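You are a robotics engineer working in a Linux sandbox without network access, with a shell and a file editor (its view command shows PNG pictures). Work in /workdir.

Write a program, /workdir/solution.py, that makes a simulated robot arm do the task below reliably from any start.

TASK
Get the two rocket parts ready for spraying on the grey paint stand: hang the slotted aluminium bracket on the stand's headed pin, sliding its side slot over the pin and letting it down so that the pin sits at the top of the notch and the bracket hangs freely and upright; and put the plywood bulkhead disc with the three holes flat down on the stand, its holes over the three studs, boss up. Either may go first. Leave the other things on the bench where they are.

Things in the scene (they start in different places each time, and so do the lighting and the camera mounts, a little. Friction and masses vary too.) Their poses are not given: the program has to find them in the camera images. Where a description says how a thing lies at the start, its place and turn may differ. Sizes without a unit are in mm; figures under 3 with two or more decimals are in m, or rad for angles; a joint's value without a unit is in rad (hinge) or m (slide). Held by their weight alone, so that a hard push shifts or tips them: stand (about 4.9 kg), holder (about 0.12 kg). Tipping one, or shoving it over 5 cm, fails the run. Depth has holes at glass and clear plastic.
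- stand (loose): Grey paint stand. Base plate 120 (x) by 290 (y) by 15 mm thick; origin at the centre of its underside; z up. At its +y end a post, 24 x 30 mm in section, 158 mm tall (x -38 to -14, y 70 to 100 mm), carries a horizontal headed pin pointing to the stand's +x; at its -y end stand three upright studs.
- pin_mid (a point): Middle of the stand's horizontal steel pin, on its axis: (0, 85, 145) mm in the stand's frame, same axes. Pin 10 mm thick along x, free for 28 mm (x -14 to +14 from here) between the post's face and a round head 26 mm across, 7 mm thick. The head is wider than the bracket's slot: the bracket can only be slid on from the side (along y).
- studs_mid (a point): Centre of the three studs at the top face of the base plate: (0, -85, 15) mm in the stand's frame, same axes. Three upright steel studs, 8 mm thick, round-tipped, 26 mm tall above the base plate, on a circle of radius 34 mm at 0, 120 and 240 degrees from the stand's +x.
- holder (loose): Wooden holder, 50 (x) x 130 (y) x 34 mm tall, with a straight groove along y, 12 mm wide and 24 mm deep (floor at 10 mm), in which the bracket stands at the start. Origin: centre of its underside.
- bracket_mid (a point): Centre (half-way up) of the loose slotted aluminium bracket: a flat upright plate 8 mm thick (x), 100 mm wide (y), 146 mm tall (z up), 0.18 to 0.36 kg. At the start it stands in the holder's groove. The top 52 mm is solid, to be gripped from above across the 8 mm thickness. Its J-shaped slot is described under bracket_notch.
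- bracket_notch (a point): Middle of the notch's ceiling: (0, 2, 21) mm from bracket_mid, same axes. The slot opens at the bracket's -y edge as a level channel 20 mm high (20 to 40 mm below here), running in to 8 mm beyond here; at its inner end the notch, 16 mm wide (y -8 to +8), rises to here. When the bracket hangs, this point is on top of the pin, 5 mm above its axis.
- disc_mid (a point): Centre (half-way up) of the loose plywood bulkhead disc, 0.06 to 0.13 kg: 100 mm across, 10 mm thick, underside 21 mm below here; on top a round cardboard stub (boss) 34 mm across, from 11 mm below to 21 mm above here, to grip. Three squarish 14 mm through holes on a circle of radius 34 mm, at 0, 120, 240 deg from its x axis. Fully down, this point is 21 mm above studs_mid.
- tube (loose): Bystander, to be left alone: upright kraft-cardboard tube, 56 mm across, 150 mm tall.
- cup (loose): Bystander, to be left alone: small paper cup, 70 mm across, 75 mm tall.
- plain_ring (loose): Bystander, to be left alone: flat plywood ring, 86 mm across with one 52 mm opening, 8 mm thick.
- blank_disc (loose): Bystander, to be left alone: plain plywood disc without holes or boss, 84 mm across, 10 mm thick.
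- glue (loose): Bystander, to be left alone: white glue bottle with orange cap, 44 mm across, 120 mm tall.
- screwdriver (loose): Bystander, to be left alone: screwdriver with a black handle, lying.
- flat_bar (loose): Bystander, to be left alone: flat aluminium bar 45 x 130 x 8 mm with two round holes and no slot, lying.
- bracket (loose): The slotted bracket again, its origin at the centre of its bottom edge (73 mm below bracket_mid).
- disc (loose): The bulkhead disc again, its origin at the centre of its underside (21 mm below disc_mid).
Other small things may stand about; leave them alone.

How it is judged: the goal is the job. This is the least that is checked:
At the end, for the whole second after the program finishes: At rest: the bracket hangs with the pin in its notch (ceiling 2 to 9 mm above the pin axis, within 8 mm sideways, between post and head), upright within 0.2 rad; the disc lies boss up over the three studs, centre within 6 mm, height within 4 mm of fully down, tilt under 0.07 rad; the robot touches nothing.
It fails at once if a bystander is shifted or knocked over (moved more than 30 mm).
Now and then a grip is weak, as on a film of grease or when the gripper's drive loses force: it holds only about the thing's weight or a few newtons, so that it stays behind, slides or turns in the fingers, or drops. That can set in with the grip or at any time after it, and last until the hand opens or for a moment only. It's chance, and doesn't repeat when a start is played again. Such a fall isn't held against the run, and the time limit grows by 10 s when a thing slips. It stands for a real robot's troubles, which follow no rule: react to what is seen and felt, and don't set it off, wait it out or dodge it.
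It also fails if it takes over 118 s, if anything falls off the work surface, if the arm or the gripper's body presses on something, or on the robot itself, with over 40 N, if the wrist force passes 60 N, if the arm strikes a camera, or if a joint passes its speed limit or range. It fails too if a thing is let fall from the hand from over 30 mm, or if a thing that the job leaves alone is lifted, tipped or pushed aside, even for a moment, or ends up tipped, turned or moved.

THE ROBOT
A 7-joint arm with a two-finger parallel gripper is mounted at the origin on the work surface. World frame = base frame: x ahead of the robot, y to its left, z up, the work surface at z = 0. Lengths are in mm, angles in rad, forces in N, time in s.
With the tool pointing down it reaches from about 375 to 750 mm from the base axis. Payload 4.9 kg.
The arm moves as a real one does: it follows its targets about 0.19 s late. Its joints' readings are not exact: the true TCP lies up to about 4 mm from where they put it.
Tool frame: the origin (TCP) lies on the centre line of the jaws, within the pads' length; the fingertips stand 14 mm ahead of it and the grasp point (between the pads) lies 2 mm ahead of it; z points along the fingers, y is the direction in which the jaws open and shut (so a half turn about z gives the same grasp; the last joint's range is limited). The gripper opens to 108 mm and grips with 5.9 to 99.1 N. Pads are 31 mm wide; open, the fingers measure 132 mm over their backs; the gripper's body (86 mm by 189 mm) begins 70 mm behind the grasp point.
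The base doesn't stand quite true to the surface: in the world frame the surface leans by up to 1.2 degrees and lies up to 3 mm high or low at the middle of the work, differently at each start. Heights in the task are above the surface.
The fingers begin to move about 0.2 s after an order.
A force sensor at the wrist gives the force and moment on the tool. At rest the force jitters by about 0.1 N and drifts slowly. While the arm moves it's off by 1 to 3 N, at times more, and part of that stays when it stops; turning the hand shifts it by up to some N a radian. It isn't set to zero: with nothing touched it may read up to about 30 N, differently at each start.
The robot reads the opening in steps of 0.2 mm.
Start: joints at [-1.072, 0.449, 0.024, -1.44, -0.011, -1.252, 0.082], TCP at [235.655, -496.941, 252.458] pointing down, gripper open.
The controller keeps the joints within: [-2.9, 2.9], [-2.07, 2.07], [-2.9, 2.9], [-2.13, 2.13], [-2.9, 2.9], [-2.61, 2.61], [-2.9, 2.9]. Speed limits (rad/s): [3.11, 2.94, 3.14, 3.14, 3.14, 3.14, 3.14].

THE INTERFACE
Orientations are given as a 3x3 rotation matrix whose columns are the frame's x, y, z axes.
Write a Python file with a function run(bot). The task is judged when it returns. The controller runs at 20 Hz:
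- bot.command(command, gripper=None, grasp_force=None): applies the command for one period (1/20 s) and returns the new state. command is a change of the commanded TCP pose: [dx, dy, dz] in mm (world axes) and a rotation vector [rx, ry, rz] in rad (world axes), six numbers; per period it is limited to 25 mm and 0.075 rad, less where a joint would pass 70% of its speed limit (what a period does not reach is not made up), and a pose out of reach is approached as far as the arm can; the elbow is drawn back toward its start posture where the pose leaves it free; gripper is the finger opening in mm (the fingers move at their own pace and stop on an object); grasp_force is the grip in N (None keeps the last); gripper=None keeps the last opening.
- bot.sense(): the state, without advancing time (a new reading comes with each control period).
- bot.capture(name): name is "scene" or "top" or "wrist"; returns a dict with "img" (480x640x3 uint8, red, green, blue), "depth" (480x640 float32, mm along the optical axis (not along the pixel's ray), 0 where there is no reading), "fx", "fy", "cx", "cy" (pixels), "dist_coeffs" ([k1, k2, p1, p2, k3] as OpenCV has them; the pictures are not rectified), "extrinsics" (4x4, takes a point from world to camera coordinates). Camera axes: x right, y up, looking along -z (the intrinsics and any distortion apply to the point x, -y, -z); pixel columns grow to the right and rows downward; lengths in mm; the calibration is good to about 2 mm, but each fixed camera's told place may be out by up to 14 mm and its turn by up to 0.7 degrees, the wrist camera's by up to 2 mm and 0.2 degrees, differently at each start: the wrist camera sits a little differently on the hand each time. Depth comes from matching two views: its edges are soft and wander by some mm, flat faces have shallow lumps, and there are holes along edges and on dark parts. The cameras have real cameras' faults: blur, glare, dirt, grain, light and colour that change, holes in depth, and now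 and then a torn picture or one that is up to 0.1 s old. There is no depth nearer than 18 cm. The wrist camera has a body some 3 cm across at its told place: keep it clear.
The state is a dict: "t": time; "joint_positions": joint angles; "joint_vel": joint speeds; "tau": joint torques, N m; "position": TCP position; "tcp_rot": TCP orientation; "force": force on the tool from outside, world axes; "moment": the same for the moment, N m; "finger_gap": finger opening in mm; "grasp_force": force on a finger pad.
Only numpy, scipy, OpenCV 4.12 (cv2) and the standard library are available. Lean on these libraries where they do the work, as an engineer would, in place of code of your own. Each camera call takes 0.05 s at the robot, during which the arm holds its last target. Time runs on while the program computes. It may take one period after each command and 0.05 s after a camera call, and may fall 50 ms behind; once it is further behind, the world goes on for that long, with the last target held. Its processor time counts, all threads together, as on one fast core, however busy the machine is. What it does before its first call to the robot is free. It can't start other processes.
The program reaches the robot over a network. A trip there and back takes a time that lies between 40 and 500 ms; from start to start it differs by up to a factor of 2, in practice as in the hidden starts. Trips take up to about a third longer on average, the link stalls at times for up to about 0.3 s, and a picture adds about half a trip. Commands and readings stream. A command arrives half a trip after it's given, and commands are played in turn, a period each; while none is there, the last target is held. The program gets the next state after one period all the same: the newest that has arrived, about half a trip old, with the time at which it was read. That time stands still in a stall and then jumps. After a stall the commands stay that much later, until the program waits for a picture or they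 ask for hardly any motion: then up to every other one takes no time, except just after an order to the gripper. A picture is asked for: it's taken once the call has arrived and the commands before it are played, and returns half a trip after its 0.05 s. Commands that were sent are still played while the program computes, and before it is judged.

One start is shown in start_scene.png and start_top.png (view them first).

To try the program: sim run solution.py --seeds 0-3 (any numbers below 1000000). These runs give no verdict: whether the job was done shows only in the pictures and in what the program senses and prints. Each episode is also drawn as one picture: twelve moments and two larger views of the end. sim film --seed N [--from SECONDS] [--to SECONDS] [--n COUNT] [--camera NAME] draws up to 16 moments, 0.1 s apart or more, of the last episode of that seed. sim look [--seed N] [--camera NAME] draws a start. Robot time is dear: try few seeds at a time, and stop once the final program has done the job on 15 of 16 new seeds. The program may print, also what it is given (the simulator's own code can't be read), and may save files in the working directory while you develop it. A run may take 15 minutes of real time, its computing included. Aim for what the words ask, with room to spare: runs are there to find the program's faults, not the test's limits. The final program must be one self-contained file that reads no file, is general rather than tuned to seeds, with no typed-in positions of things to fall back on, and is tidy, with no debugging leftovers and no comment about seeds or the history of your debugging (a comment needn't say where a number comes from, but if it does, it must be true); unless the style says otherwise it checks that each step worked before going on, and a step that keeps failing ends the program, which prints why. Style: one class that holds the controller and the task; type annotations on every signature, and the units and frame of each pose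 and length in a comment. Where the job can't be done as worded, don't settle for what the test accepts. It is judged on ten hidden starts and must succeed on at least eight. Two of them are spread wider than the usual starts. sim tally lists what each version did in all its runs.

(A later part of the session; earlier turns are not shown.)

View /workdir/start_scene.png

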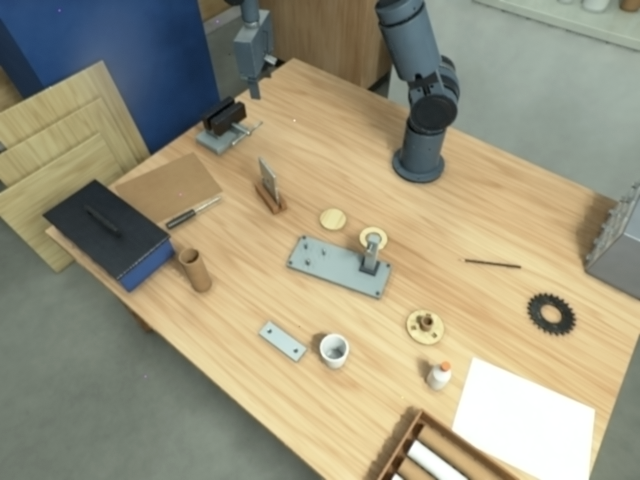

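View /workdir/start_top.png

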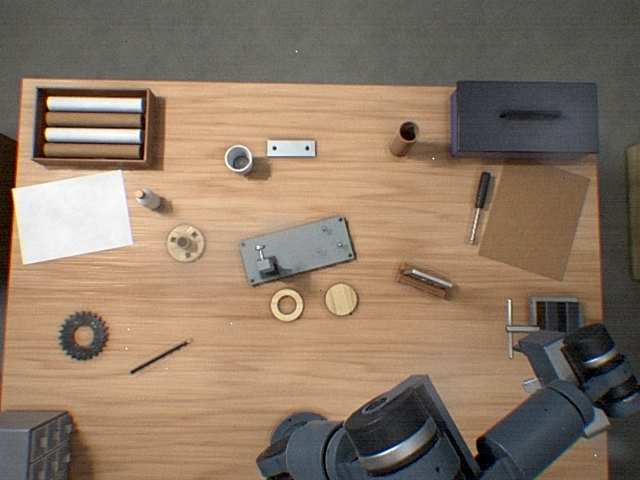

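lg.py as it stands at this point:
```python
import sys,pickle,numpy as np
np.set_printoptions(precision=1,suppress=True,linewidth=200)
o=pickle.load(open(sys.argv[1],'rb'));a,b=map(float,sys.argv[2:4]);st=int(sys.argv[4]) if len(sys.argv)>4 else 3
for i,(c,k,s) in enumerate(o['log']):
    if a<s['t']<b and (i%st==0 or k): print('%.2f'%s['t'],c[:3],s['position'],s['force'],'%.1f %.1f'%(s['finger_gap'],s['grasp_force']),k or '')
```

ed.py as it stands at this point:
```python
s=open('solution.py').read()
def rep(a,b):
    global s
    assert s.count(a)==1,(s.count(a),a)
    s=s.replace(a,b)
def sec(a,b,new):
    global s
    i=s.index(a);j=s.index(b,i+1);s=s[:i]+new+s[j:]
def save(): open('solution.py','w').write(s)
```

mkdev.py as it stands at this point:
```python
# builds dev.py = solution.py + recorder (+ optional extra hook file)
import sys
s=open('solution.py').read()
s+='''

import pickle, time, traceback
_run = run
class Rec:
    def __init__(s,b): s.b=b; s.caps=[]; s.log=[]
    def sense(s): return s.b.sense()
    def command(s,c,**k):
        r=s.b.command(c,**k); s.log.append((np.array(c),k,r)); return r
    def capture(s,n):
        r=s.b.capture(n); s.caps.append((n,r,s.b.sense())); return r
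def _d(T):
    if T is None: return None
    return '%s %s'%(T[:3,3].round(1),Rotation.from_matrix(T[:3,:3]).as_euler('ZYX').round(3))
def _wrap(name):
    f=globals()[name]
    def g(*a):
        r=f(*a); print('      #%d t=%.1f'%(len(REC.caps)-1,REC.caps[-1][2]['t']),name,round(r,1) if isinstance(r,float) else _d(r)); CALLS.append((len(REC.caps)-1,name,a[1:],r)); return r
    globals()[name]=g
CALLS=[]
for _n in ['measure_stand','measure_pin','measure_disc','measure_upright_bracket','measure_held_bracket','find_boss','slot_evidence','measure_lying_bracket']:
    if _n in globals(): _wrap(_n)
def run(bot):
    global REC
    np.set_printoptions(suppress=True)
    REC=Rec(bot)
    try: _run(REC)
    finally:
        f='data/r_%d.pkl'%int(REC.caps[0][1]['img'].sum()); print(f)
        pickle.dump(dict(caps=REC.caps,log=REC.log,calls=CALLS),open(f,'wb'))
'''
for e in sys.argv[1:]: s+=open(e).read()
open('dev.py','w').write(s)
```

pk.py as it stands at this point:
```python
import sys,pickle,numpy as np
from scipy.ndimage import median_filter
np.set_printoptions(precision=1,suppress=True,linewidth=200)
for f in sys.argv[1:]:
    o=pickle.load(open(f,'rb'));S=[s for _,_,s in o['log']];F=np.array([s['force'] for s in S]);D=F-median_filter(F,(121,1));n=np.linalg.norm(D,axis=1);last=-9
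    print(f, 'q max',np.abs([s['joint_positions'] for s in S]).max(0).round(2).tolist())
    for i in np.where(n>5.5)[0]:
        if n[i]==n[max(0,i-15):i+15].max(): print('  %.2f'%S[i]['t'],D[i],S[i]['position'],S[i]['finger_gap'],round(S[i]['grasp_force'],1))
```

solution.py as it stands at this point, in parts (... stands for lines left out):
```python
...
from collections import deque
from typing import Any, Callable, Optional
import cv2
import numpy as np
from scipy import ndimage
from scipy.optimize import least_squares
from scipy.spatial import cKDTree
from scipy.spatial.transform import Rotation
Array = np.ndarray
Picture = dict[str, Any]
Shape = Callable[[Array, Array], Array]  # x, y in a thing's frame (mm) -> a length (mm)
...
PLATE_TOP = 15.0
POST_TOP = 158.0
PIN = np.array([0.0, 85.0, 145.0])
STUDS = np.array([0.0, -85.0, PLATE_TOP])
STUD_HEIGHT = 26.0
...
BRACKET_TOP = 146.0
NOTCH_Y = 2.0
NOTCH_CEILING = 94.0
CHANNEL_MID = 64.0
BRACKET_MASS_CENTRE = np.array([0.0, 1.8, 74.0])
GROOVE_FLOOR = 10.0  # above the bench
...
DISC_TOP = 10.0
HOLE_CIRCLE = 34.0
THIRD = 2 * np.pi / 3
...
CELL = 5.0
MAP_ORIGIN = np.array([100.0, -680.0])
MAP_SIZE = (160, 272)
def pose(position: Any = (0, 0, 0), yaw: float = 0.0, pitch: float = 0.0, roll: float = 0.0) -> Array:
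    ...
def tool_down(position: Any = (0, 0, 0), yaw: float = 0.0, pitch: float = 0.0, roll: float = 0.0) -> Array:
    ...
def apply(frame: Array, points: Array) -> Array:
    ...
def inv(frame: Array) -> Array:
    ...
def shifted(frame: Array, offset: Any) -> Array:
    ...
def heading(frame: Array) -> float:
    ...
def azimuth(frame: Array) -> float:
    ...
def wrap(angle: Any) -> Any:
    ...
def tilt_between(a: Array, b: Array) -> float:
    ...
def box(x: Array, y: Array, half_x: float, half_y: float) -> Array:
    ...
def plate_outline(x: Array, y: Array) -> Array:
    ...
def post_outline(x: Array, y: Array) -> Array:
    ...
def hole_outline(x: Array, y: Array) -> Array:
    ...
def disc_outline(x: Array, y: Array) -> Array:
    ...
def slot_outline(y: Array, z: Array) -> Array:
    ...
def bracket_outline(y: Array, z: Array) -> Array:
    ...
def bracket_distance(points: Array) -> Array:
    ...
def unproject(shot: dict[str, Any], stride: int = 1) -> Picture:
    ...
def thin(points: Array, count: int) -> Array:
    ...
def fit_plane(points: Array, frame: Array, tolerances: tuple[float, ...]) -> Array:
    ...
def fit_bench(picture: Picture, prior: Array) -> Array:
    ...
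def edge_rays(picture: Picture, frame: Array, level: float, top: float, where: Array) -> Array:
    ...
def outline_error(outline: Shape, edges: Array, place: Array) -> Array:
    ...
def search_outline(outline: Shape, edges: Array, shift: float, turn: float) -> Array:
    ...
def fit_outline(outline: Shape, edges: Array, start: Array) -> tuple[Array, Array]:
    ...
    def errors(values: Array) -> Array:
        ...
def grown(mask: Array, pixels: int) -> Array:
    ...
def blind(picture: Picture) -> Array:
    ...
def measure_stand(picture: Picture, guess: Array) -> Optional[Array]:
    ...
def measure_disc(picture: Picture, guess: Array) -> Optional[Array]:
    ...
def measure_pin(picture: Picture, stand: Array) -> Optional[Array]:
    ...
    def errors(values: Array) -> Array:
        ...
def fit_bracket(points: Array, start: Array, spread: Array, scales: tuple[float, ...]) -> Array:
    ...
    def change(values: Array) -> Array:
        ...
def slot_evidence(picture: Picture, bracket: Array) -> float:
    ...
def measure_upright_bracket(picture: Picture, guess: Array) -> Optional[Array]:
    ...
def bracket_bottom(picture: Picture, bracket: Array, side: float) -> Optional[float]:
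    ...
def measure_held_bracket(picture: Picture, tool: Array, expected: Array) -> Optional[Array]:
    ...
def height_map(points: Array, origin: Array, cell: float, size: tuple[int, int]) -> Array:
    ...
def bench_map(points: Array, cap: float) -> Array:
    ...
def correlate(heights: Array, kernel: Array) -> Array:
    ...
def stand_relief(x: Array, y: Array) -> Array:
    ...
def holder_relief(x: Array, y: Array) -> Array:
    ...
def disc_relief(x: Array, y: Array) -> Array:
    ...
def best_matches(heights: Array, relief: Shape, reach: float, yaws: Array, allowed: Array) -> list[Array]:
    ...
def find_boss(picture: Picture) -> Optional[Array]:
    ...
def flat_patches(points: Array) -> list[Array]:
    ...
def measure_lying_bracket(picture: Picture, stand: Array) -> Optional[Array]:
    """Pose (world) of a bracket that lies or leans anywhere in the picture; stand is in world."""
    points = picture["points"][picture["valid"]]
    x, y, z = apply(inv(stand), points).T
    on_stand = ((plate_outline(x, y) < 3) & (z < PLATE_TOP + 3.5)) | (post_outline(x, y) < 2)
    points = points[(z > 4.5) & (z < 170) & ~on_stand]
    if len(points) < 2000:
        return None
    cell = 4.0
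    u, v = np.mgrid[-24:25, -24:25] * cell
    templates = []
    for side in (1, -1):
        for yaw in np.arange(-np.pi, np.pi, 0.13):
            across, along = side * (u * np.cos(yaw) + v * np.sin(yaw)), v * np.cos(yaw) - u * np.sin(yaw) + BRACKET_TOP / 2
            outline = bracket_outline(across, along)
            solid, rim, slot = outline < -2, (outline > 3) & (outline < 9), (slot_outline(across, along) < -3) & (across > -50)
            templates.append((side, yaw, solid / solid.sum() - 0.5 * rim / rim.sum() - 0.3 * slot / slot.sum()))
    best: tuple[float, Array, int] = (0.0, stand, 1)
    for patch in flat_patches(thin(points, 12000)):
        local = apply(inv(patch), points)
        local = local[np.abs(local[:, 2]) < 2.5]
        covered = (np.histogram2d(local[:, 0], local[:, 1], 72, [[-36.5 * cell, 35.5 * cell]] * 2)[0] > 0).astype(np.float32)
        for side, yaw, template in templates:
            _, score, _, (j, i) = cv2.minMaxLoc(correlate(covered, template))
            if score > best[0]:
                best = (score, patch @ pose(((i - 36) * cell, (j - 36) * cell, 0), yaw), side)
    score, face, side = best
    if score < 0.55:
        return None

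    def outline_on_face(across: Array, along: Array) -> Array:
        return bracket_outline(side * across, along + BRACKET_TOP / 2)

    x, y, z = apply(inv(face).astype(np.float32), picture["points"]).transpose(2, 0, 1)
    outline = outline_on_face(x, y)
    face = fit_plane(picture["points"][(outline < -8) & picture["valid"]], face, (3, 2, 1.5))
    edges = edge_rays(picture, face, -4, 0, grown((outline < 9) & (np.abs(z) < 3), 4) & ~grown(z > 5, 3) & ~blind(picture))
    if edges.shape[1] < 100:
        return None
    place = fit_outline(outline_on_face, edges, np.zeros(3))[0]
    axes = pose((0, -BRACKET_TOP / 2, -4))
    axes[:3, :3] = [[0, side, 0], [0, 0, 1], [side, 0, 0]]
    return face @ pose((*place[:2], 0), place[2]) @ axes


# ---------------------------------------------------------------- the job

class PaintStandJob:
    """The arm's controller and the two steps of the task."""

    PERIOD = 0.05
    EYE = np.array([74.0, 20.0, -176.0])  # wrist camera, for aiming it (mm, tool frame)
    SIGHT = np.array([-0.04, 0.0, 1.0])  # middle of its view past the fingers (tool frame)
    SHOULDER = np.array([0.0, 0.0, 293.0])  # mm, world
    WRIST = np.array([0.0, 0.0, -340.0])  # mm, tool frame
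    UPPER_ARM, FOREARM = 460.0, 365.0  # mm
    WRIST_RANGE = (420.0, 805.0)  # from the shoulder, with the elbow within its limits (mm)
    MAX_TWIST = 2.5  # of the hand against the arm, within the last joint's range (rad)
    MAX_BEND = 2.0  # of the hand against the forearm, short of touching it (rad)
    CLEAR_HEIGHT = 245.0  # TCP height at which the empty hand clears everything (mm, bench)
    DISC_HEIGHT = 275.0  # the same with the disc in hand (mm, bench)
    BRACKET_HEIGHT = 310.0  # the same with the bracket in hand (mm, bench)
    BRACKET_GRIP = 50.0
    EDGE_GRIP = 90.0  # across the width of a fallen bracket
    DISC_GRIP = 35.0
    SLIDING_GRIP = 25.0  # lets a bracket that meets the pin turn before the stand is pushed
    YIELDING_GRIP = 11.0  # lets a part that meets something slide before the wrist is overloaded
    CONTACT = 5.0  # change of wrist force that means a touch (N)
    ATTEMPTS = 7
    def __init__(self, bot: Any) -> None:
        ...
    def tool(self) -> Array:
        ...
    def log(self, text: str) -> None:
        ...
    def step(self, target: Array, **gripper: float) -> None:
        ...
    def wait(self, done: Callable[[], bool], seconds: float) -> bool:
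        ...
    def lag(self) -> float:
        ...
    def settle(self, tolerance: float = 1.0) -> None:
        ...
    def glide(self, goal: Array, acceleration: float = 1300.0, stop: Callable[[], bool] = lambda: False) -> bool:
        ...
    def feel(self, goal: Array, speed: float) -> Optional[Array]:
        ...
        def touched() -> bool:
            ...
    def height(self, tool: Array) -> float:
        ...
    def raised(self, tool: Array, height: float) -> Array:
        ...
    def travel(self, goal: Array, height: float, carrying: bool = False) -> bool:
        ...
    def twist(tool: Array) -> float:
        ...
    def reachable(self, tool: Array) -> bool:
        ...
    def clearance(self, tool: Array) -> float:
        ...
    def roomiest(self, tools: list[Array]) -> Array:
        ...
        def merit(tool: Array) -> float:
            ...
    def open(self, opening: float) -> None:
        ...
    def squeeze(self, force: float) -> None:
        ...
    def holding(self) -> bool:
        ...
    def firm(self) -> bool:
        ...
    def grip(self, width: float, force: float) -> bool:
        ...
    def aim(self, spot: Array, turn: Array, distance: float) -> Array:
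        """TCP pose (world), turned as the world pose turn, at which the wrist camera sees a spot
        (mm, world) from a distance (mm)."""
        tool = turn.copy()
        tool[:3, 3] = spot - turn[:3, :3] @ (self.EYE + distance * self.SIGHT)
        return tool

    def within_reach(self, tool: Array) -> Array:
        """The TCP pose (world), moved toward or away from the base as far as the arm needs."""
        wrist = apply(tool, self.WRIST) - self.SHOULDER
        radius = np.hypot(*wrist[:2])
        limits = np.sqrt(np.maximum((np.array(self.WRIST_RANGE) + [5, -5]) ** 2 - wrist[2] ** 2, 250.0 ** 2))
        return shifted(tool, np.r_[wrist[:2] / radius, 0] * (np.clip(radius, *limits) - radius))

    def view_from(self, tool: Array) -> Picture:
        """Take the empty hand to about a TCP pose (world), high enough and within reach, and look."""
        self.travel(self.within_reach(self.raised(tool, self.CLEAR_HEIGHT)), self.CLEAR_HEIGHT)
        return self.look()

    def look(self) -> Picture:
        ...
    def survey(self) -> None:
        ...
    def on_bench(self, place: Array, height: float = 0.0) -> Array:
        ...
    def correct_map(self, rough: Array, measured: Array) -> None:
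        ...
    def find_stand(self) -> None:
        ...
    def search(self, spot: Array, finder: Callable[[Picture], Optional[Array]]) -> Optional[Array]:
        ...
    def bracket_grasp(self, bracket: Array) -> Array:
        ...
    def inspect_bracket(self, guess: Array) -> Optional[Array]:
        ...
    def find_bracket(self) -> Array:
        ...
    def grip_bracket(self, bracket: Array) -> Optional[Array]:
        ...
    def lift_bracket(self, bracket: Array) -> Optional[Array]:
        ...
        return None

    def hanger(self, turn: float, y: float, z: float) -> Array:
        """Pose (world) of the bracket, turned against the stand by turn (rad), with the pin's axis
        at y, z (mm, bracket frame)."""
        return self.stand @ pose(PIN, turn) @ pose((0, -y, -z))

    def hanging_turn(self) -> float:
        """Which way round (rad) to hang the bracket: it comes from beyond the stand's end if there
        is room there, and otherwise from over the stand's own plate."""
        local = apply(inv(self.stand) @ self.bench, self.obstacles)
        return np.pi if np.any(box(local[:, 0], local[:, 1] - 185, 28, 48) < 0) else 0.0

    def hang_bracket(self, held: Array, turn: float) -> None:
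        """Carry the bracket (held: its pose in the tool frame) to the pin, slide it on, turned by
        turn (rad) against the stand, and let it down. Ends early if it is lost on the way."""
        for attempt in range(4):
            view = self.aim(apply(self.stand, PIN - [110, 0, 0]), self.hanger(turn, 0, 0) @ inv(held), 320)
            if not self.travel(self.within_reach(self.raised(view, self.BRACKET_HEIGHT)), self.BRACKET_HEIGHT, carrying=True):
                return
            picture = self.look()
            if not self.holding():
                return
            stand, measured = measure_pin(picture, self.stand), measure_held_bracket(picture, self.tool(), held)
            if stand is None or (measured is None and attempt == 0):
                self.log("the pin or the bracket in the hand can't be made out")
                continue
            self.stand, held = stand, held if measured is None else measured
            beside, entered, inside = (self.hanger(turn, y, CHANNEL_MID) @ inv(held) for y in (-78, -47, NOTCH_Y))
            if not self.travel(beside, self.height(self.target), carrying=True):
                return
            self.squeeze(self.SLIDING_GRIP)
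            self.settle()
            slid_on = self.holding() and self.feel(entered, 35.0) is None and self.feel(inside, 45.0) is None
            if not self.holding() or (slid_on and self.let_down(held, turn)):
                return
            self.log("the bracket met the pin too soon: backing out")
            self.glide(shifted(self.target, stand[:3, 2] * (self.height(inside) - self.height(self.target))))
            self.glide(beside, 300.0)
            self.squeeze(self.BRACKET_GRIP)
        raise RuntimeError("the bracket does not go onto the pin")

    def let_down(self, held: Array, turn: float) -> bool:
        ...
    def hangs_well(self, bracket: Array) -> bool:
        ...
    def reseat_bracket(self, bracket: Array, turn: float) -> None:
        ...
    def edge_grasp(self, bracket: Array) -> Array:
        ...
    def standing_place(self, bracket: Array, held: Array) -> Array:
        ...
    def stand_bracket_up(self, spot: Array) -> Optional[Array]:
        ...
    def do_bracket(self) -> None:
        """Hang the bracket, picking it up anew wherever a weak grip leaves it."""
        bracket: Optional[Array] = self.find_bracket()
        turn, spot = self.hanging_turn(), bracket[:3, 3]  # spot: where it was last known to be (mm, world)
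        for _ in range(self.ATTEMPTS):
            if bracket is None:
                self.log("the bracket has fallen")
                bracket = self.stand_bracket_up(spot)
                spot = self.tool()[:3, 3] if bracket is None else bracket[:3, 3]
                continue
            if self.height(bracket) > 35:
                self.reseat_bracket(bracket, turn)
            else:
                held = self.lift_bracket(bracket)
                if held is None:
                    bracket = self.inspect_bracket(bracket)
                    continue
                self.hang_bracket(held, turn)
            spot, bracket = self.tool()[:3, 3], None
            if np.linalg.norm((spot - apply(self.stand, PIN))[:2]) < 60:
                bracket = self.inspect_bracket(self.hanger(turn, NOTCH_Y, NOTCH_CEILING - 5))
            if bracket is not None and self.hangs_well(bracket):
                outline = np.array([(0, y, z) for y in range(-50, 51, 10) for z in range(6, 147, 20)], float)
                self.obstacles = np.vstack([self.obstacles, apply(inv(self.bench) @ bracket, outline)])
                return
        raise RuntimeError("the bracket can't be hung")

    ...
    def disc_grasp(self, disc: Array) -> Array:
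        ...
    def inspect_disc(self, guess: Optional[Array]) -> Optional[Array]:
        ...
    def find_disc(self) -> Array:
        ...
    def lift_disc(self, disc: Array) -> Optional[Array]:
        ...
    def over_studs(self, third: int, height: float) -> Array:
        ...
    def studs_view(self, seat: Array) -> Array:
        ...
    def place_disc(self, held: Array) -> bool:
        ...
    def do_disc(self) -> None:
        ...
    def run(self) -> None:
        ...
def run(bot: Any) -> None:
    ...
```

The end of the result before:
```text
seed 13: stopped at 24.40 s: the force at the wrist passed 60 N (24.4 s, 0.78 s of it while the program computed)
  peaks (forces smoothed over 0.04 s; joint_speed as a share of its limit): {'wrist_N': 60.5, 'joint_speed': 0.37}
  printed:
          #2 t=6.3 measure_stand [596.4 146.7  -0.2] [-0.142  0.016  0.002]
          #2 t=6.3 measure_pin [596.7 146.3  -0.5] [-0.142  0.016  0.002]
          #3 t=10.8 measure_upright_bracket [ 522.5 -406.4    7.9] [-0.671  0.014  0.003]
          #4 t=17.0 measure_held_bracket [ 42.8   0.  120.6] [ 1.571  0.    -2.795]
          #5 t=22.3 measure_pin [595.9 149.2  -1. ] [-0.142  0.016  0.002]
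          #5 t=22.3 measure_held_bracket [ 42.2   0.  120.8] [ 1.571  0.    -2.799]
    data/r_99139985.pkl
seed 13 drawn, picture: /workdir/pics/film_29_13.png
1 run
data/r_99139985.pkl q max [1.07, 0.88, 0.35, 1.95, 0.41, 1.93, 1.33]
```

```bash
cd /workdir; python3 lg.py data/r_99139985.pkl 22 26 2; sim film --seed 13 --from 23.3 --to 24.4 --n 6
```

View /workdir/pics/film_29_13.png

```text
22.43 [ 1.   0.5 -0. ] [483.3 239.3 313. ] [ 1.8 20.   4.1] 7.9 49.9 
22.59 [ 4.2  1.9 -0.1] [483.3 239.3 313. ] [ 1.7 19.8  4.1] 7.9 49.9 
22.69 [ 7.6  3.5 -0.1] [483.3 239.3 313. ] [ 1.8 19.9  4. ] 7.9 49.9 
22.76 [10.   4.6 -0.2] [483.3 239.3 313. ] [ 1.8 19.9  4. ] 7.9 49.9 
22.88 [10.5  4.8 -0.2] [483.3 239.3 313. ] [ 1.8 19.8  4.1] 7.9 49.9 
22.97 [ 9.   4.1 -0.2] [483.6 239.5 313. ] [ 1.3 19.9  3.7] 7.9 49.9 
23.07 [ 6.   2.7 -0.1] [485.7 240.8 313.4] [ 1.  20.5  3. ] 7.9 49.9 
23.07 [ 2.4  1.1 -0. ] [485.7 240.8 313.4] [ 1.  20.5  3. ] 7.9 49.9 
23.27 [ 0.2  0.1 -0. ] [503.2 249.2 313.8] [-0.6 19.1  4.2] 7.9 49.9 
23.37 [ 0.4  0.2 -1.1] [519.3 256.8 314. ] [ 0.6 20.2  2. ] 7.9 49.9 
23.48 [ 1.5  1.  -4.6] [536.5 265.1 310.8] [ 3.4 20.9  2.1] 7.9 49.9 
23.57 [ 2.8  1.8 -8.3] [544.3 268.  310.7] [-0.8 19.2  3. ] 7.9 49.9 
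23.70 [  3.7   2.4 -10.9] [561.6 276.1 313.1] [ 2.7 19.7  4.2] 7.9 49.9 
23.71 [  3.8   2.5 -11.5] [562.8 276.7 313. ] [ 2.4 19.8  4.4] 7.9 49.9 
23.71 [ 3.3  2.2 -9.9] [562.8 276.7 313. ] [ 2.4 19.8  4.4] 7.9 49.9 
23.98 [ 2.2  1.4 -6.5] [583.  286.  308.4] [ 1.4 20.1  3.4] 7.9 49.9 
24.09 [ 0.9  0.6 -2.7] [585.  286.4 308.4] [ 1.5 19.8  4.3] 7.9 49.9 
24.19 [ 0.1  0.  -0.2] [587.6 287.9 303.5] [ 0.3 19.6  5. ] 7.9 49.9 
picture: /workdir/pics/part_3_13.png
```

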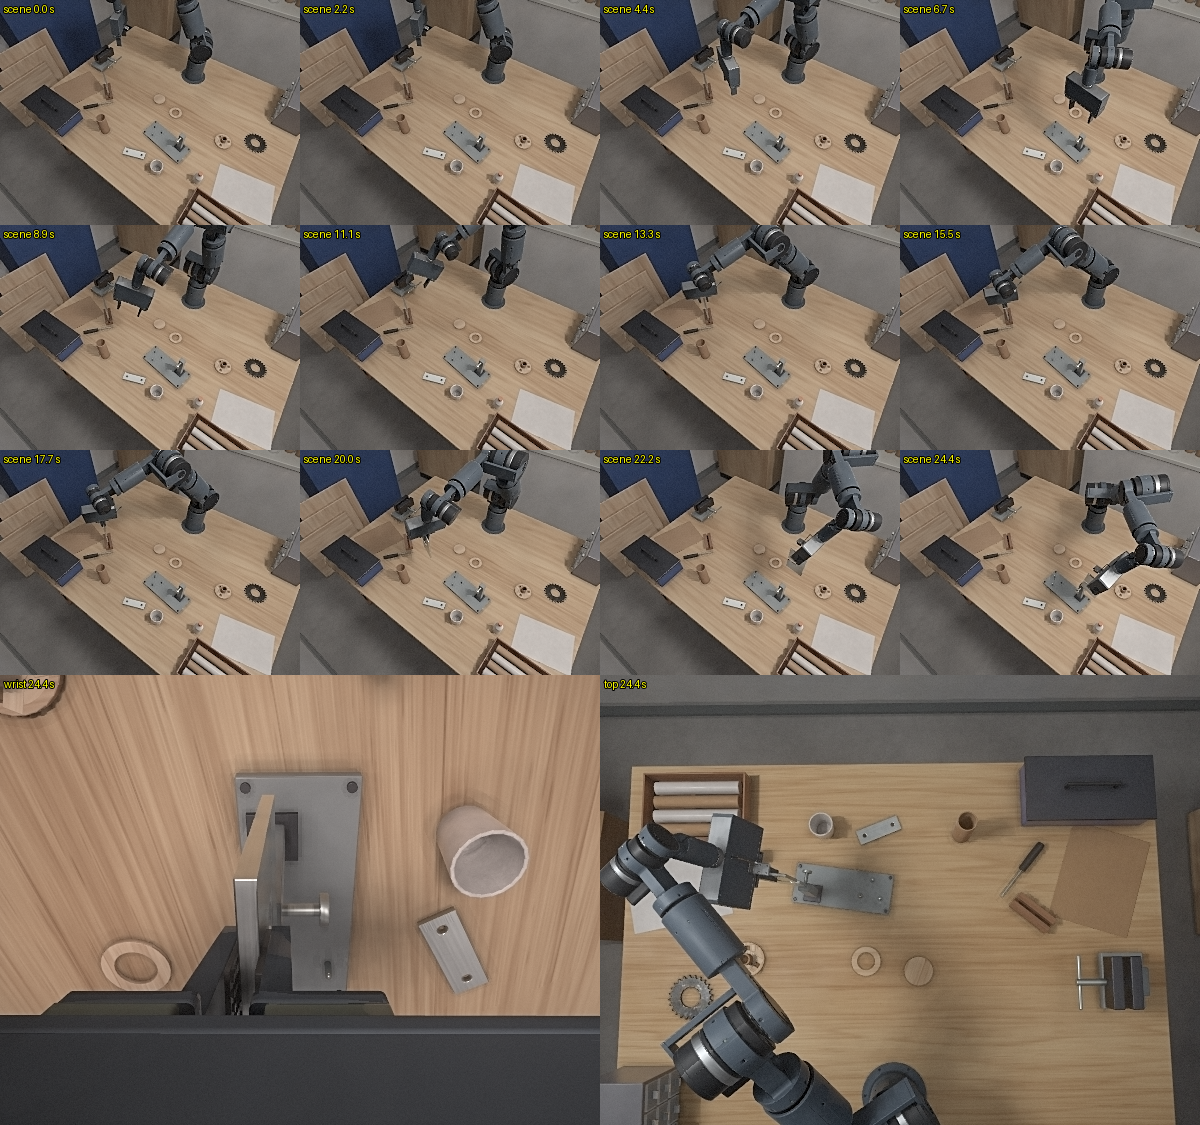

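```bash
cd /workdir; python3 - <<'E'
from ed import *
sec("    def within_reach","    def view_from",'''    def within_reach(self, tool: Array, along: Optional[Array] = None) -> Array:
        """The TCP pose (world), moved toward or away from the base as far as the arm needs: straight
        so, or along a given direction (world)."""
        wrist = apply(tool, self.WRIST) - self.SHOULDER
        radius = np.hypot(*wrist[:2])
        outward = np.r_[wrist[:2] / radius, 0]
        along = outward if along is None or abs(along @ outward) < 0.4 else along
        limits = np.sqrt(np.maximum((np.array(self.WRIST_RANGE) + [5, -5]) ** 2 - wrist[2] ** 2, 250.0 ** 2))
        return shifted(tool, along * (np.clip(radius, *limits) - radius) / (along @ outward))

''')
rep('''            if not self.travel(beside, self.height(self.target), carrying=True):
                return
''','''            above = self.within_reach(self.raised(beside, self.BRACKET_HEIGHT), stand[:3, 0])
            if not (self.travel(above, 0.0, carrying=True) and self.travel(beside, 0.0, carrying=True)):
                return
''')
rep('''            self.squeeze(self.BRACKET_GRIP)
        raise''','''            self.squeeze(self.BRACKET_GRIP)
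            self.glide(above, 900.0)
        raise''')
sec("    def hanging_turn","    def hang_bracket",'''    def hanging_turn(self, held: Array) -> float:
        """Which way round (rad) to hang the bracket (held: its pose in the tool frame). It comes from
        beyond the stand's end if there is room and reach for that, or else from over the plate."""
        local = apply(inv(self.stand) @ self.bench, self.obstacles)
        room = not np.any(box(local[:, 0], local[:, 1] - 185, 28, 48) < 0)
        reach = [all(self.reachable(self.hanger(turn, y, CHANNEL_MID) @ inv(held)) for y in (self.BESIDE_PIN, 0.0))
                 for turn in (0.0, np.pi)]
        return 0.0 if room and (reach[0] or not reach[1]) else np.pi

''')
rep("for y in (-78, -47, NOTCH_Y))","\n                                       for y in (self.BESIDE_PIN, -47.0, NOTCH_Y))")
import ed; ed.s=ed.s.replace("@ inv(held) \n","@ inv(held)\n")
rep("    BRACKET_GRIP =","    BESIDE_PIN = -78.0  # y of the pin (mm, bracket frame) with the bracket clear of the post\n    BRACKET_GRIP =")
rep("turn, spot = self.hanging_turn(), bracket[:3, 3]","turn, spot = 0.0, bracket[:3, 3]")
rep("                self.hang_bracket(held, turn)\n","                turn = self.hanging_turn(held)\n                self.hang_bracket(held, turn)\n")
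ed.save()
E
python3 mkdev.py hook_b.py; sim run dev.py --seeds 13 | grep -v slot_ev; python3 pk.py data/r_99139985.pkl
```

```text
seed 13: ran (86.63 s, 1.58 s of it while the program computed)
  peaks (forces smoothed over 0.04 s; joint_speed as a share of its limit): {'wrist_N': 25.32, 'joint_speed': 0.41}
  printed:
          #2 t=6.4 measure_stand [596.2 146.8  -0.2] [-0.141  0.016  0.002]
          #2 t=6.4 measure_pin [596.9 145.9  -0.5] [-0.141  0.016  0.002]
          #3 t=10.9 measure_upright_bracket [ 522.4 -406.4    7.7] [-0.674  0.015  0.002]
          #4 t=17.2 measure_held_bracket [ 42.8   0.  120.7] [ 1.571  0.    -2.794]
          #5 t=22.6 measure_pin [596.  149.1  -0.9] [-0.141  0.016  0.002]
          #5 t=22.6 measure_held_bracket [ 42.7   0.  120.7] [ 1.571  0.    -2.792]
      27.3 s  the bracket met the pin too soon: backing out
          #6 t=31.1 measure_pin [596.5 148.   -1. ] [-0.141  0.016  0.002]
          #6 t=31.1 measure_held_bracket [ 43.9   0.  116.2] [ 1.571  0.    -2.778]
          #7 t=43.3 measure_upright_bracket [610.2 226.1  56.7] [-0.14   0.012 -0.015]
      43.3 s  the notch's ceiling is at [ 1.2 -2.1  6.5] mm from the pin, the bracket's tilt 0.02 rad
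          #8 t=54.5 measure_upright_bracket [610.7 227.8  56.6] [-0.138  0.008  0.009]
      54.5 s  the notch's ceiling is at [ 1.1 -2.6  6.5] mm from the pin, the bracket's tilt 0.01 rad
          #9 t=57.2 find_boss [390.2 426.8   2.7] [0.    0.015 0.007]
          #9 t=57.2 measure_disc [390.5 428.1   3.9] [0.004 0.015 0.006]
          #10 t=67.0 measure_stand [597.  148.1   0.7] [-0.148  0.017  0.008]
          #10 t=67.0 measure_disc [577.4 -60.1 228.8] [-0.163  0.018 -0.001]
      71.4 s  the disc met the studs' tips: trying again
          #11 t=74.9 measure_stand [595.4 147.8   0.8] [-0.126  0.016  0.008]
          #11 t=74.9 measure_disc [551.9 -57.  232.3] [-0.442  0.017  0.002]
          #12 t=84.9 find_boss [585.1  62.4  14.4] [0.    0.017 0.011]
          #12 t=84.9 measure_disc [583.3  63.8  14.6] [-0.126  0.018  0.011]
          #12 t=84.9 measure_stand [596.1 148.9   0.4] [-0.135  0.019  0.009]
      84.9 s  the disc is seated, [-1.5 -0.9 -0.2] from the middle of the studs
    data/r_99139985.pkl
seed 13 drawn, picture: /workdir/pics/film_30_13.png
1 run
data/r_99139985.pkl q max [1.07, 1.05, 0.34, 1.95, 0.5, 1.96, 1.76]
  27.67 [ 1.5 14.2  5. ] [618.4 284.6 199.9] 7.866 25.0
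  39.81 [-3.5  1.6 21.4] [611.1 229.  183. ] 8.037 11.0
  51.10 [-1.4  1.5 12.8] [611.1 228.6 184.8] 8.037 11.0
  71.99 [-6.4  1.1 26. ] [584.8  62.9  81.2] 33.345 11.0
```

```bash
cd /workdir; python3 - <<'E'
from ed import *
rep("self.height(bracket) > 35:","self.height(bracket) > 45:  # only on the pin is it that high")
rep('''            stand, measured = measure_pin(picture, self.stand), measure_held_bracket(picture, self.tool(), held)
''','''            moved = measure_stand(picture, self.stand) if attempt else None  # a miss may have pushed it
            stand = measure_pin(picture, self.stand if moved is None else moved)
            measured = measure_held_bracket(picture, self.tool(), held)
''')
save()
E
awk 'length>120{print FILENAME":"FNR": "length}' solution.py | wc -l; wc solution.py; sed -n 1,470p solution.py
```

```bash
cd /workdir; sed -n '471,800p' solution.py
```

```bash
cd /workdir; sed -n '801,$p' solution.py
```

```text
24
 1259  8337 67152 solution.py
"""Hang the slotted bracket on the stand's pin and lay the bulkhead disc over its studs.

Lengths are in mm, angles in rad, forces in N and times in s throughout. A pose is a 4x4 matrix
that takes points from the thing's own frame to the frame named in its comment. The stand,
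bracket and disc frames are the task's (origin at the centre of the underside). A "bench" pose has
its origin on the work surface, z along the surface's normal and x, y close to the world's.

The fixed cameras only say roughly where things are. All that is touched is measured with the
wrist camera, and a part in the hand is measured in the same picture as the place it is to go to,
so that the errors of the camera mount and of the joints cancel.
"""
from collections import deque
from typing import Any, Callable, Optional

import cv2
import numpy as np
from scipy import ndimage
from scipy.optimize import least_squares
from scipy.spatial import cKDTree
from scipy.spatial.transform import Rotation

Array = np.ndarray
Picture = dict[str, Any]
Shape = Callable[[Array, Array], Array]  # x, y in a thing's frame (mm) -> a length (mm)

# The stand (mm, stand frame).
PLATE_TOP = 15.0
POST_TOP = 158.0
PIN = np.array([0.0, 85.0, 145.0])
STUDS = np.array([0.0, -85.0, PLATE_TOP])
STUD_HEIGHT = 26.0

# The bracket (mm, bracket frame).
BRACKET_TOP = 146.0
NOTCH_Y = 2.0
NOTCH_CEILING = 94.0
CHANNEL_MID = 64.0
BRACKET_MASS_CENTRE = np.array([0.0, 1.8, 74.0])
GROOVE_FLOOR = 10.0  # above the bench

# The disc (mm, disc frame).
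DISC_TOP = 10.0
HOLE_CIRCLE = 34.0
THIRD = 2 * np.pi / 3

# The map of the bench (mm, world x and y).
CELL = 5.0
MAP_ORIGIN = np.array([100.0, -680.0])
MAP_SIZE = (160, 272)


# ---------------------------------------------------------------- poses

def pose(position: Any = (0, 0, 0), yaw: float = 0.0, pitch: float = 0.0, roll: float = 0.0) -> Array:
    """Pose from a position (mm) and z-y-x angles (rad), in whichever frame those are given."""
    matrix = np.eye(4)
    matrix[:3, :3] = Rotation.from_euler("ZYX", [yaw, pitch, roll]).as_matrix()
    matrix[:3, 3] = position
    return matrix


def tool_down(position: Any = (0, 0, 0), yaw: float = 0.0, pitch: float = 0.0, roll: float = 0.0) -> Array:
    """As pose(), for a tool that points down when pitch and roll are zero."""
    return pose(position, yaw, pitch, roll + np.pi)


def apply(frame: Array, points: Array) -> Array:
    """Points (mm) given in a pose's own frame, expressed in the frame that the pose is in."""
    return points @ frame[:3, :3].T + frame[:3, 3]


def inv(frame: Array) -> Array:
    return np.linalg.inv(frame)


def shifted(frame: Array, offset: Any) -> Array:
    """The pose moved by an offset (mm) along the axes of the frame that it is in."""
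    return pose(offset) @ frame


def heading(frame: Array) -> float:
    """Yaw (rad) of a pose's x axis."""
    return float(np.arctan2(frame[1, 0], frame[0, 0]))


def azimuth(frame: Array) -> float:
    """Direction (rad) from the robot's base to a world pose."""
    return float(np.arctan2(frame[1, 3], frame[0, 3]))


def wrap(angle: Any) -> Any:
    return (angle + np.pi) % (2 * np.pi) - np.pi


def tilt_between(a: Array, b: Array) -> float:
    """Angle (rad) between the z axes of two poses in the same frame."""
    return float(np.arccos(np.clip(a[:3, 2] @ b[:3, 2], -1, 1)))


# ---------------------------------------------------------------- shapes

def box(x: Array, y: Array, half_x: float, half_y: float) -> Array:
    """Signed distance (mm) to a centred rectangle."""
    dx, dy = np.abs(x) - half_x, np.abs(y) - half_y
    return np.hypot(np.maximum(dx, 0), np.maximum(dy, 0)) + np.minimum(np.maximum(dx, dy), 0)


def plate_outline(x: Array, y: Array) -> Array:
    return box(x, y, 60, 145)


def post_outline(x: Array, y: Array) -> Array:
    return box(x + 26, y - 85, 12, 15)


def hole_outline(x: Array, y: Array) -> Array:
    radius = np.hypot(x, y)
    angle = (np.arctan2(y, x) + THIRD / 2) % THIRD - THIRD / 2
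    return box(radius * np.cos(angle) - HOLE_CIRCLE, radius * np.sin(angle), 7, 7)


def disc_outline(x: Array, y: Array) -> Array:
    return np.maximum(np.hypot(x, y) - 50, -hole_outline(x, y))


def slot_outline(y: Array, z: Array) -> Array:
    return np.minimum(box(y + 45, z - CHANNEL_MID, 55, 10), box(y - NOTCH_Y, z - 74, 8, 20))


def bracket_outline(y: Array, z: Array) -> Array:
    return np.maximum(box(y, z - BRACKET_TOP / 2, 50, BRACKET_TOP / 2), -slot_outline(y, z))


def bracket_distance(points: Array) -> Array:
    """Signed distance (mm) to the bracket of points in its frame."""
    across, along = np.abs(points[..., 0]) - 4, bracket_outline(points[..., 1], points[..., 2])
    return np.hypot(np.maximum(across, 0), np.maximum(along, 0)) + np.minimum(np.maximum(across, along), 0)


# ---------------------------------------------------------------- pictures

def unproject(shot: dict[str, Any], stride: int = 1) -> Picture:
    """A capture as "eye" (mm, world), "rays" (world, per mm of depth), "depth" (mm), "valid"
    and "points" (mm, world). Pixels without a reading take the nearest pixel's depth."""
    depth = np.asarray(shot["depth"], np.float32)[::stride, ::stride]
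    valid = depth > 0
    if valid.any():
        depth = depth[tuple(ndimage.distance_transform_edt(~valid, return_distances=False, return_indices=True))]
    rows, columns = np.indices(depth.shape, np.float32) * stride
    x, y = (columns - shot["cx"]) / shot["fx"], (rows - shot["cy"]) / shot["fy"]
    if np.any(shot["dist_coeffs"]):
        straight = cv2.undistortPoints(np.dstack([x, y]).reshape(-1, 1, 2), np.eye(3), np.asarray(shot["dist_coeffs"]))
        x, y = straight.reshape(*depth.shape, 2).transpose(2, 0, 1)
    camera = inv(np.asarray(shot["extrinsics"])).astype(np.float32)
    rays = np.dstack([x, -y, -np.ones_like(x)]).astype(np.float32) @ camera[:3, :3].T
    eye = camera[:3, 3]
    return {"eye": eye, "rays": rays, "depth": depth, "valid": valid, "points": eye + rays * depth[..., None]}


def thin(points: Array, count: int) -> Array:
    """At most about count of the points, evenly picked."""
    return points[::max(1, len(points) // count)]


def fit_plane(points: Array, frame: Array, tolerances: tuple[float, ...]) -> Array:
    """The world pose frame, lifted and tilted so that its xy plane is that of most of the points
    (mm, world). Each tolerance (mm) is one round of dropping the points off the plane."""
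    local = apply(inv(frame), thin(points, 6000))
    design = np.c_[local[:, :2], np.ones(len(local))]
    plane = np.zeros(3)
    for tolerance in tolerances:
        near = np.abs(local[:, 2] - design @ plane) < tolerance
        if near.sum() < 30:
            break
        plane = np.linalg.lstsq(design[near], local[near, 2], rcond=None)[0]
    return frame @ pose((0, 0, plane[2]), pitch=-np.arctan(plane[0]), roll=np.arctan(plane[1]))


def fit_bench(picture: Picture, prior: Array) -> Array:
    """Bench pose (world) as this picture shows it, starting from an earlier one (world)."""
    points = picture["points"][::3, ::3][picture["valid"][::3, ::3]]
    heights = apply(inv(prior), points)[:, 2]
    low = np.abs(heights) < 45
    if low.sum() < 100:
        return prior
    noise = 1.0 + 2.0 * (np.median(picture["depth"][::3, ::3]) / 1000) ** 2
    start = prior @ pose((0, 0, np.percentile(heights[low], 35)))
    return fit_plane(points[low], start, tuple(noise * factor for factor in (5, 4, 3, 2, 1, 1)))


def edge_rays(picture: Picture, frame: Array, level: float, top: float, where: Array) -> Array:
    """Lines of sight that graze an upright wall. For the pixels within the mask where at which the
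    height in the world pose frame crosses level (mm), the xy points (2 x n x 2, mm, that frame) at
    which their rays pass level and top (mm)."""
    local = inv(frame)
    high = (picture["points"] @ local[2, :3].astype(np.float32) + local[2, 3] > level).astype(np.uint8)
    edge = cv2.morphologyEx(high, cv2.MORPH_GRADIENT, cv2.getStructuringElement(cv2.MORPH_CROSS, (3, 3))) > 0
    rays, eye = thin(picture["rays"][edge & where], 900) @ local[:3, :3].T, apply(local, picture["eye"])
    return np.stack([eye[:2] + rays[:, :2] * (height - eye[2]) / rays[:, 2:] for height in (level, top)])


def outline_error(outline: Shape, edges: Array, place: Array) -> Array:
    """How far (mm) each edge ray passes outside an outline put at place (x, y in mm, yaw)."""
    x, y = edges[..., 0] - place[0], edges[..., 1] - place[1]
    cos, sin = np.cos(place[2]), np.sin(place[2])
    return outline(cos * x + sin * y, cos * y - sin * x).min(axis=0)


def search_outline(outline: Shape, edges: Array, shift: float, turn: float) -> Array:
    """The place (x, y in mm, yaw), on a grid within a shift (mm) and a turn (rad) of zero, at which
    an outline is closest to the edge rays."""
    steps, yaws = np.arange(-shift, shift + 1, 4), np.arange(-turn, turn + 0.01, 0.045)
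    places = np.stack(np.meshgrid(steps, steps, yaws)).reshape(3, -1, 1)
    errors = outline_error(outline, thin(edges[-1], 100)[None, None], places)
    return places[:, np.minimum(np.abs(errors), 7).sum(axis=1).argmin(), 0]


def fit_outline(outline: Shape, edges: Array, start: Array) -> tuple[Array, Array]:
    """Fit an outline, which may look a little fatter or thinner than it is, to edge rays from start
    (x, y in mm, yaw). Returns its place and the mask of the rays that it explains."""
    def errors(values: Array) -> Array:
        return np.r_[outline_error(outline, edges, values) - values[3], (values[:3] - start) * [0.1, 0.1, 5], np.repeat(values[3], 6)]

    values, leeway = np.r_[start, 0], np.array([10, 10, 0.15, 3])
    for scale in (3.0, 1.0):
        values = least_squares(errors, values, loss="cauchy", f_scale=scale, x_scale=[1, 1, 0.02, 1], max_nfev=15,
                               bounds=(np.r_[start, 0] - leeway, np.r_[start, 0] + leeway)).x
    return values[:3], np.abs(errors(values)[:edges.shape[1]]) < 2.5


def grown(mask: Array, pixels: int) -> Array:
    return cv2.dilate(mask.astype(np.uint8), np.ones((2 * pixels + 1,) * 2, np.uint8)) > 0


def blind(picture: Picture) -> Array:
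    """Mask of the pixels in and around large holes in the depth, such as the hand makes."""
    holes = cv2.erode((~picture["valid"]).astype(np.uint8), np.ones((7, 7), np.uint8))
    return grown(holes, 8)


def measure_stand(picture: Picture, guess: Array) -> Optional[Array]:
    """Stand pose (world) from the outline of its plate, near a guess (world). A side and an end of
    the plate must be in view."""
    bench, unusable = picture["bench"], blind(picture)
    stand = bench @ pose((*apply(inv(bench), guess[:3, 3])[:2], 0), heading(guess))
    for margin in (55.0, 8.0):
        x, y, z = apply(inv(stand).astype(np.float32), picture["points"]).transpose(2, 0, 1)
        near = (np.abs(x) < 60 + margin) & (np.abs(y) < 145 + margin) & ~unusable
        edges = edge_rays(picture, stand, PLATE_TOP / 2, PLATE_TOP, near & ~grown(z > PLATE_TOP + 8, 4))
        if edges.shape[1] < 100:
            return None
        start = search_outline(plate_outline, edges, 44.0, 0.18) if margin > 10 else np.zeros(3)
        place, explained = fit_outline(plate_outline, edges, start)
        stand = stand @ pose((*place[:2], 0), place[2])
    across, along = np.abs(edges[1, explained] - place[:2]).T
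    top = z[near & picture["valid"] & (np.abs(z - PLATE_TOP) < 5)]
    ends, sides = np.sum((across < 52) & (along > 140)), np.sum((along < 137) & (across > 55))
    if explained.mean() < 0.55 or min(ends, sides) < 30 or len(top) < 3000 or np.hypot(*place[:2]) > 4:
        return None
    return stand @ pose((0, 0, np.median(top) - PLATE_TOP))


def measure_disc(picture: Picture, guess: Array) -> Optional[Array]:
    """Disc pose (world) from its top face, rim and holes, given a guess (world) good to some mm."""
    disc, unusable = guess, blind(picture)
    x, y, z = apply(inv(disc).astype(np.float32), picture["points"]).transpose(2, 0, 1)
    radius = np.hypot(x, y)
    face = picture["valid"] & ~unusable & (radius > 23) & (radius < 46) & (np.abs(z - DISC_TOP) < 18)
    if face.sum() < 500:
        return None
    level = DISC_TOP + np.median(z[face] - DISC_TOP)
    disc = fit_plane(picture["points"][face], disc @ pose((0, 0, level)), (9, 5, 3, 2, 1.5, 1.2, 1.2))
    disc = disc @ pose((0, 0, -DISC_TOP))
    z = apply(inv(disc).astype(np.float32), picture["points"])[..., 2]
    face = (radius < 62) & (np.abs(z - DISC_TOP) < 2.5)
    edges = edge_rays(picture, disc, DISC_TOP / 2, DISC_TOP, grown(face, 5) & ~grown(z > DISC_TOP + 5, 2) & ~unusable)
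    if edges.shape[1] < 100:
        return None
    rim = edges[:, np.hypot(*edges[1].T) > 42]
    place = fit_outline(lambda u, v: np.hypot(u, v) - 50, rim, np.zeros(3))[0]
    holes = edges[:, np.hypot(*(edges[1] - place[:2]).T) < 45]
    if holes.shape[1] < 30:
        return None
    place[2] = min(np.arange(-THIRD / 2, THIRD / 2, 0.04),
                   key=lambda yaw: np.minimum(np.abs(outline_error(disc_outline, holes, np.r_[place[:2], yaw])), 5).sum())
    place, explained = fit_outline(disc_outline, edges, place)
    if explained.mean() < 0.6 or np.mean(np.abs(outline_error(disc_outline, holes, place)) < 2.5) < 0.5:
        return None
    return disc @ pose((*place[:2], 0), place[2])


def measure_pin(picture: Picture, stand: Array) -> Optional[Array]:
    """The stand pose (world), shifted by some mm to agree with the post's top and the pin."""
    for margin in (12.0, 6.0):
        x, y, z = apply(inv(stand).astype(np.float32), picture["points"]).transpose(2, 0, 1)
        top = picture["valid"] & (post_outline(x, y) < margin) & (x < -12) & (np.abs(z - POST_TOP) < margin * 0.6)
        if top.sum() < 150:
            return None
        stand = stand @ pose(np.array([np.median(axis[top]) for axis in (x, y, z)]) - [-26, PIN[1], POST_TOP])
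    x, y, z = apply(inv(stand).astype(np.float32), picture["points"]).transpose(2, 0, 1)
    usable = ~grown(z > POST_TOP + 8, 4) & ~blind(picture)
    post = (post_outline(x, y) < 4) & (np.abs(z - POST_TOP) < 4)
    pin = (np.abs(x) < 8) & (np.abs(y - PIN[1]) < 9) & (np.abs(z - PIN[2] - 3) < 5)
    top = z[post & usable & picture["valid"] & (post_outline(x, y) < -3)]
    if len(top) < 60:
        return None
    post_edges = edge_rays(picture, stand, POST_TOP - 10, POST_TOP, grown(post, 4) & usable)
    pin_edges = edge_rays(picture, stand, PIN[2] - 15, PIN[2], grown(pin, 4) & usable)[1:]

    def errors(values: Array) -> Array:
        place = np.r_[values[:2], 0]
        return np.r_[outline_error(post_outline, post_edges, place) - values[2],
                     outline_error(lambda u, v: np.abs(v - PIN[1]) - 5, pin_edges, place) - values[3], values[:2] / 2, np.tile(values[2:], 5)]

    shift = least_squares(errors, np.zeros(4), loss="cauchy", max_nfev=15).x
    return stand @ pose((*shift[:2], np.median(top) - POST_TOP))


def fit_bracket(points: Array, start: Array, spread: Array, scales: tuple[float, ...]) -> Array:
    """Bracket pose that lays its surface on the points (mm), both in the frame of the pose start.
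    spread is how far it is likely to be from start: along its axes (mm) and about them (rad)."""
    centre = pose((0, 0, 100))
    local = apply(inv(start @ centre), thin(points, 900))

    def change(values: Array) -> Array:
        step = values * spread
        return pose(step[:3], step[5], step[4], step[3])

    values = np.zeros(6)
    for scale in scales:
        values = least_squares(lambda v: np.r_[bracket_distance(apply(centre @ inv(change(v)), local)), v], values,
                               loss="cauchy", f_scale=scale, max_nfev=12).x
    return start @ centre @ change(values) @ inv(centre)


def slot_evidence(picture: Picture, bracket: Array) -> float:
    """How far (mm, on average, each ray capped) the depth lies behind the near face of a bracket
    at this world pose where its slot would be."""
    local = inv(bracket)
    eye, rays = apply(local, picture["eye"]), picture["rays"][::2, ::2] @ local[:3, :3].T.astype(np.float32)
    with np.errstate(divide="ignore", invalid="ignore"):
        depth = (4 * np.sign(eye[0]) - eye[0]) / rays[..., 0]
        y, z = eye[1] + rays[..., 1] * depth, eye[2] + rays[..., 2] * depth
        inside = (slot_outline(y, z) < -2) & (y > -46) & (y < -14) & (depth > 0)
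    return float(np.clip(picture["depth"][::2, ::2] - depth, -5, 15)[inside].mean()) if inside.any() else 0.0


def measure_upright_bracket(picture: Picture, guess: Array) -> Optional[Array]:
    """Pose (world) of a bracket that stands or hangs near a guess (world), its slot as in the guess."""
    points = picture["points"][::2, ::2][picture["valid"][::2, ::2]]
    local = apply(inv(guess), points)
    upper = local[(np.hypot(local[:, 0], local[:, 1]) < 115) & (np.abs(local[:, 2] - BRACKET_TOP + 5) < 25)]
    cells = ((upper[:, :2] + 120) / 3).astype(int)
    counts = np.zeros((80, 80), np.uint8)
    counts[cells[:, 0], cells[:, 1]] = 1
    labels = cv2.connectedComponents(grown(counts, 1).astype(np.uint8))[1][cells[:, 0], cells[:, 1]]
    for label in np.unique(labels):
        strip = upper[labels == label]
        if len(strip) < 100:
            continue
        axes = np.linalg.svd(strip[:, :2] - strip[:, :2].mean(axis=0), full_matrices=False)[2]
        low, high = np.percentile(strip[:, :2] @ axes.T, [2, 98], axis=0)
        if not (80 < high[0] - low[0] < 115 and high[1] - low[1] < 25):
            continue
        along = axes[0] * np.sign(axes[0, 1])
        height = np.percentile(strip[:, 2], 85) - BRACKET_TOP
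        bracket = guess @ pose((*((low + high) / 2 @ axes), height), np.arctan2(-along[0], along[1]))
        facing = np.sign(apply(inv(bracket), picture["eye"])[0])
        bracket = bracket @ pose((facing * ((high[1] - low[1]) / 2 - 4.5), 0, 0))
        for margin, scales in ((14.0, (4.0, 1.5)), (4.0, (0.8,))):
            local = apply(inv(bracket), points)
            near = (box(local[:, 0], local[:, 1], 4, 50) < margin) & (local[:, 2] > 35) & (local[:, 2] < BRACKET_TOP + margin)
            near &= slot_outline(-np.abs(local[:, 1]), local[:, 2]) > 4
            bracket = fit_bracket(points[near], bracket, np.array([8, 3, 8, 0.05, 0.1, 0.1]), scales)
        if np.sum(np.abs(bracket_distance(apply(inv(bracket), points[near]))) < 2) > 250:
            return bracket
    return None


def bracket_bottom(picture: Picture, bracket: Array, side: float) -> Optional[float]:
    """Where (mm, along z of a bracket at this world pose) its edge at y = side * 50 is seen to end."""
    local = inv(bracket)
    eye, rays = apply(local, picture["eye"]), picture["rays"][picture["valid"]] @ local[:3, :3].T.astype(np.float32)
    with np.errstate(divide="ignore", invalid="ignore"):
        depth = (50 * side - eye[1]) / rays[:, 1]
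        x, z = eye[0] + rays[:, 0] * depth, eye[2] + rays[:, 2] * depth
    strip = np.flatnonzero((depth > 0) & (np.abs(x) < 2.5) & (z > -60) & (z < 100))
    strip = strip[np.argsort(-z[strip])]
    behind = picture["depth"][picture["valid"]][strip] - depth[strip]
    solid, empty = np.abs(behind) < 10, behind > 10
    if solid.sum() < 150:
        return None
    return float(z[strip][np.argmax(np.cumsum(1.0 * solid - empty))])


def measure_held_bracket(picture: Picture, tool: Array, expected: Array) -> Optional[Array]:
    """Pose (tool frame) of the bracket between the pads, from its edge that faces the camera.
    tool is the TCP pose (world), expected the bracket's last known pose (tool frame)."""
    points = apply(inv(tool), picture["points"][picture["valid"] & (picture["depth"] < 380)])
    fingers = (np.abs(points[:, 0]) < 22) & (points[:, 2] < 20)
    points = points[(np.abs(points[:, 1]) < 9) & (points[:, 2] < 190) & ~fingers]
    side = np.sign(expected[0, 1])
    local = apply(inv(expected), points)
    front = local[(np.abs(local[:, 0]) < 3) & (local[:, 2] > -45) & (side * local[:, 1] > 5)]
    if len(front) < 150:
        return None
    pivot = apply(inv(expected), np.zeros(3))
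    best = (0, expected)
    for turn in np.arange(-0.4, 0.401, 0.02):
        about_pads = pose(pivot) @ pose(roll=turn) @ pose(-pivot)
        outward = side * apply(inv(about_pads), front)[:, 1]
        counts = np.convolve(np.histogram(outward, np.arange(34.5, 66))[0], np.ones(3), "same")
        if counts.max() > best[0]:
            best = (counts.max(), expected @ about_pads @ pose((0, side * (counts.argmax() - 15), 0)))
    held = best[1]
    for _ in range(2):
        bottom = bracket_bottom(picture, tool @ held, side)
        if bottom is None:
            return None
        held = held @ pose((0, 0, bottom - 4))  # the depth's soft edge takes some mm off the corner
        local = apply(inv(held), points)
        near = (np.abs(local[:, 0]) < 3) & (np.abs(side * local[:, 1] - 50) < 2.5) & (local[:, 2] > 8)
        if near.sum() < 100:
            return None
        held = fit_bracket(points[near], held, np.array([1e-3, 3, 1e-3, 0.03, 1e-5, 1e-5]), (1.0,))
    x, y, z = apply(inv(held), points).T
    floor = z[(np.abs(x) < 3) & (np.abs(y + 46.5) < 2) & (np.abs(z - 54) < 9)]  # of the slot's channel
    if side < 0 and len(floor) > 25:
        return held @ pose((0, 0, np.median(floor) - 54))
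    slid = apply(inv(held), expected[:3, 3])[2]  # known only to some mm from the bottom corner
    return held @ pose((0, 0, slid)) if abs(slid) < 4.5 else held


# ---------------------------------------------------------------- searching height maps

def height_map(points: Array, origin: Array, cell: float, size: tuple[int, int]) -> Array:
    """Mean height (mm) of the points (mm) in each cell of a grid, small gaps filled."""
    cells = np.round((points[:, :2] - origin) / cell).astype(int)
    inside = np.all((cells >= 0) & (cells < size), axis=1)
    index = np.ravel_multi_index(cells[inside].T, size)
    total, count = (np.bincount(index, weights, size[0] * size[1]).reshape(size).astype(np.float32)
                    for weights in (points[inside, 2], None))
    total, count = (cv2.GaussianBlur(a, (0, 0), 0.6) + 0.05 * cv2.GaussianBlur(a, (0, 0), 2) for a in (total, count))
    return total / (count + 1e-3)


def bench_map(points: Array, cap: float) -> Array:
    """Height map of the bench from points (mm: world x, y, height), heights limited to cap (mm)."""
    return height_map(np.minimum(points, [np.inf, np.inf, cap]), MAP_ORIGIN, CELL, MAP_SIZE)


def correlate(heights: Array, kernel: Array) -> Array:
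    return cv2.filter2D(heights, -1, kernel.astype(np.float32), borderType=cv2.BORDER_CONSTANT)


def stand_relief(x: Array, y: Array) -> Array:
    """Height (mm) of the stand as the fixed cameras see it, NaN where it does not matter."""
    return np.select([post_outline(x, y) < 2, plate_outline(x, y) < 0, plate_outline(x, y) < 14], [45, PLATE_TOP, 0], np.nan)


def holder_relief(x: Array, y: Array) -> Array:
    """As stand_relief(), for the holder with the bracket in it."""
    return np.select([box(x, y, 7, 50) < 0, box(x, y, 25, 65) < 0, box(x, y, 25, 65) < 14], [75, 32, 0], np.nan)


def disc_relief(x: Array, y: Array) -> Array:
    """As stand_relief(), for the disc."""
    radius = np.hypot(x, y)
    return np.select([radius < 17, radius < 50, radius < 62], [25, DISC_TOP, 0], np.nan)
```

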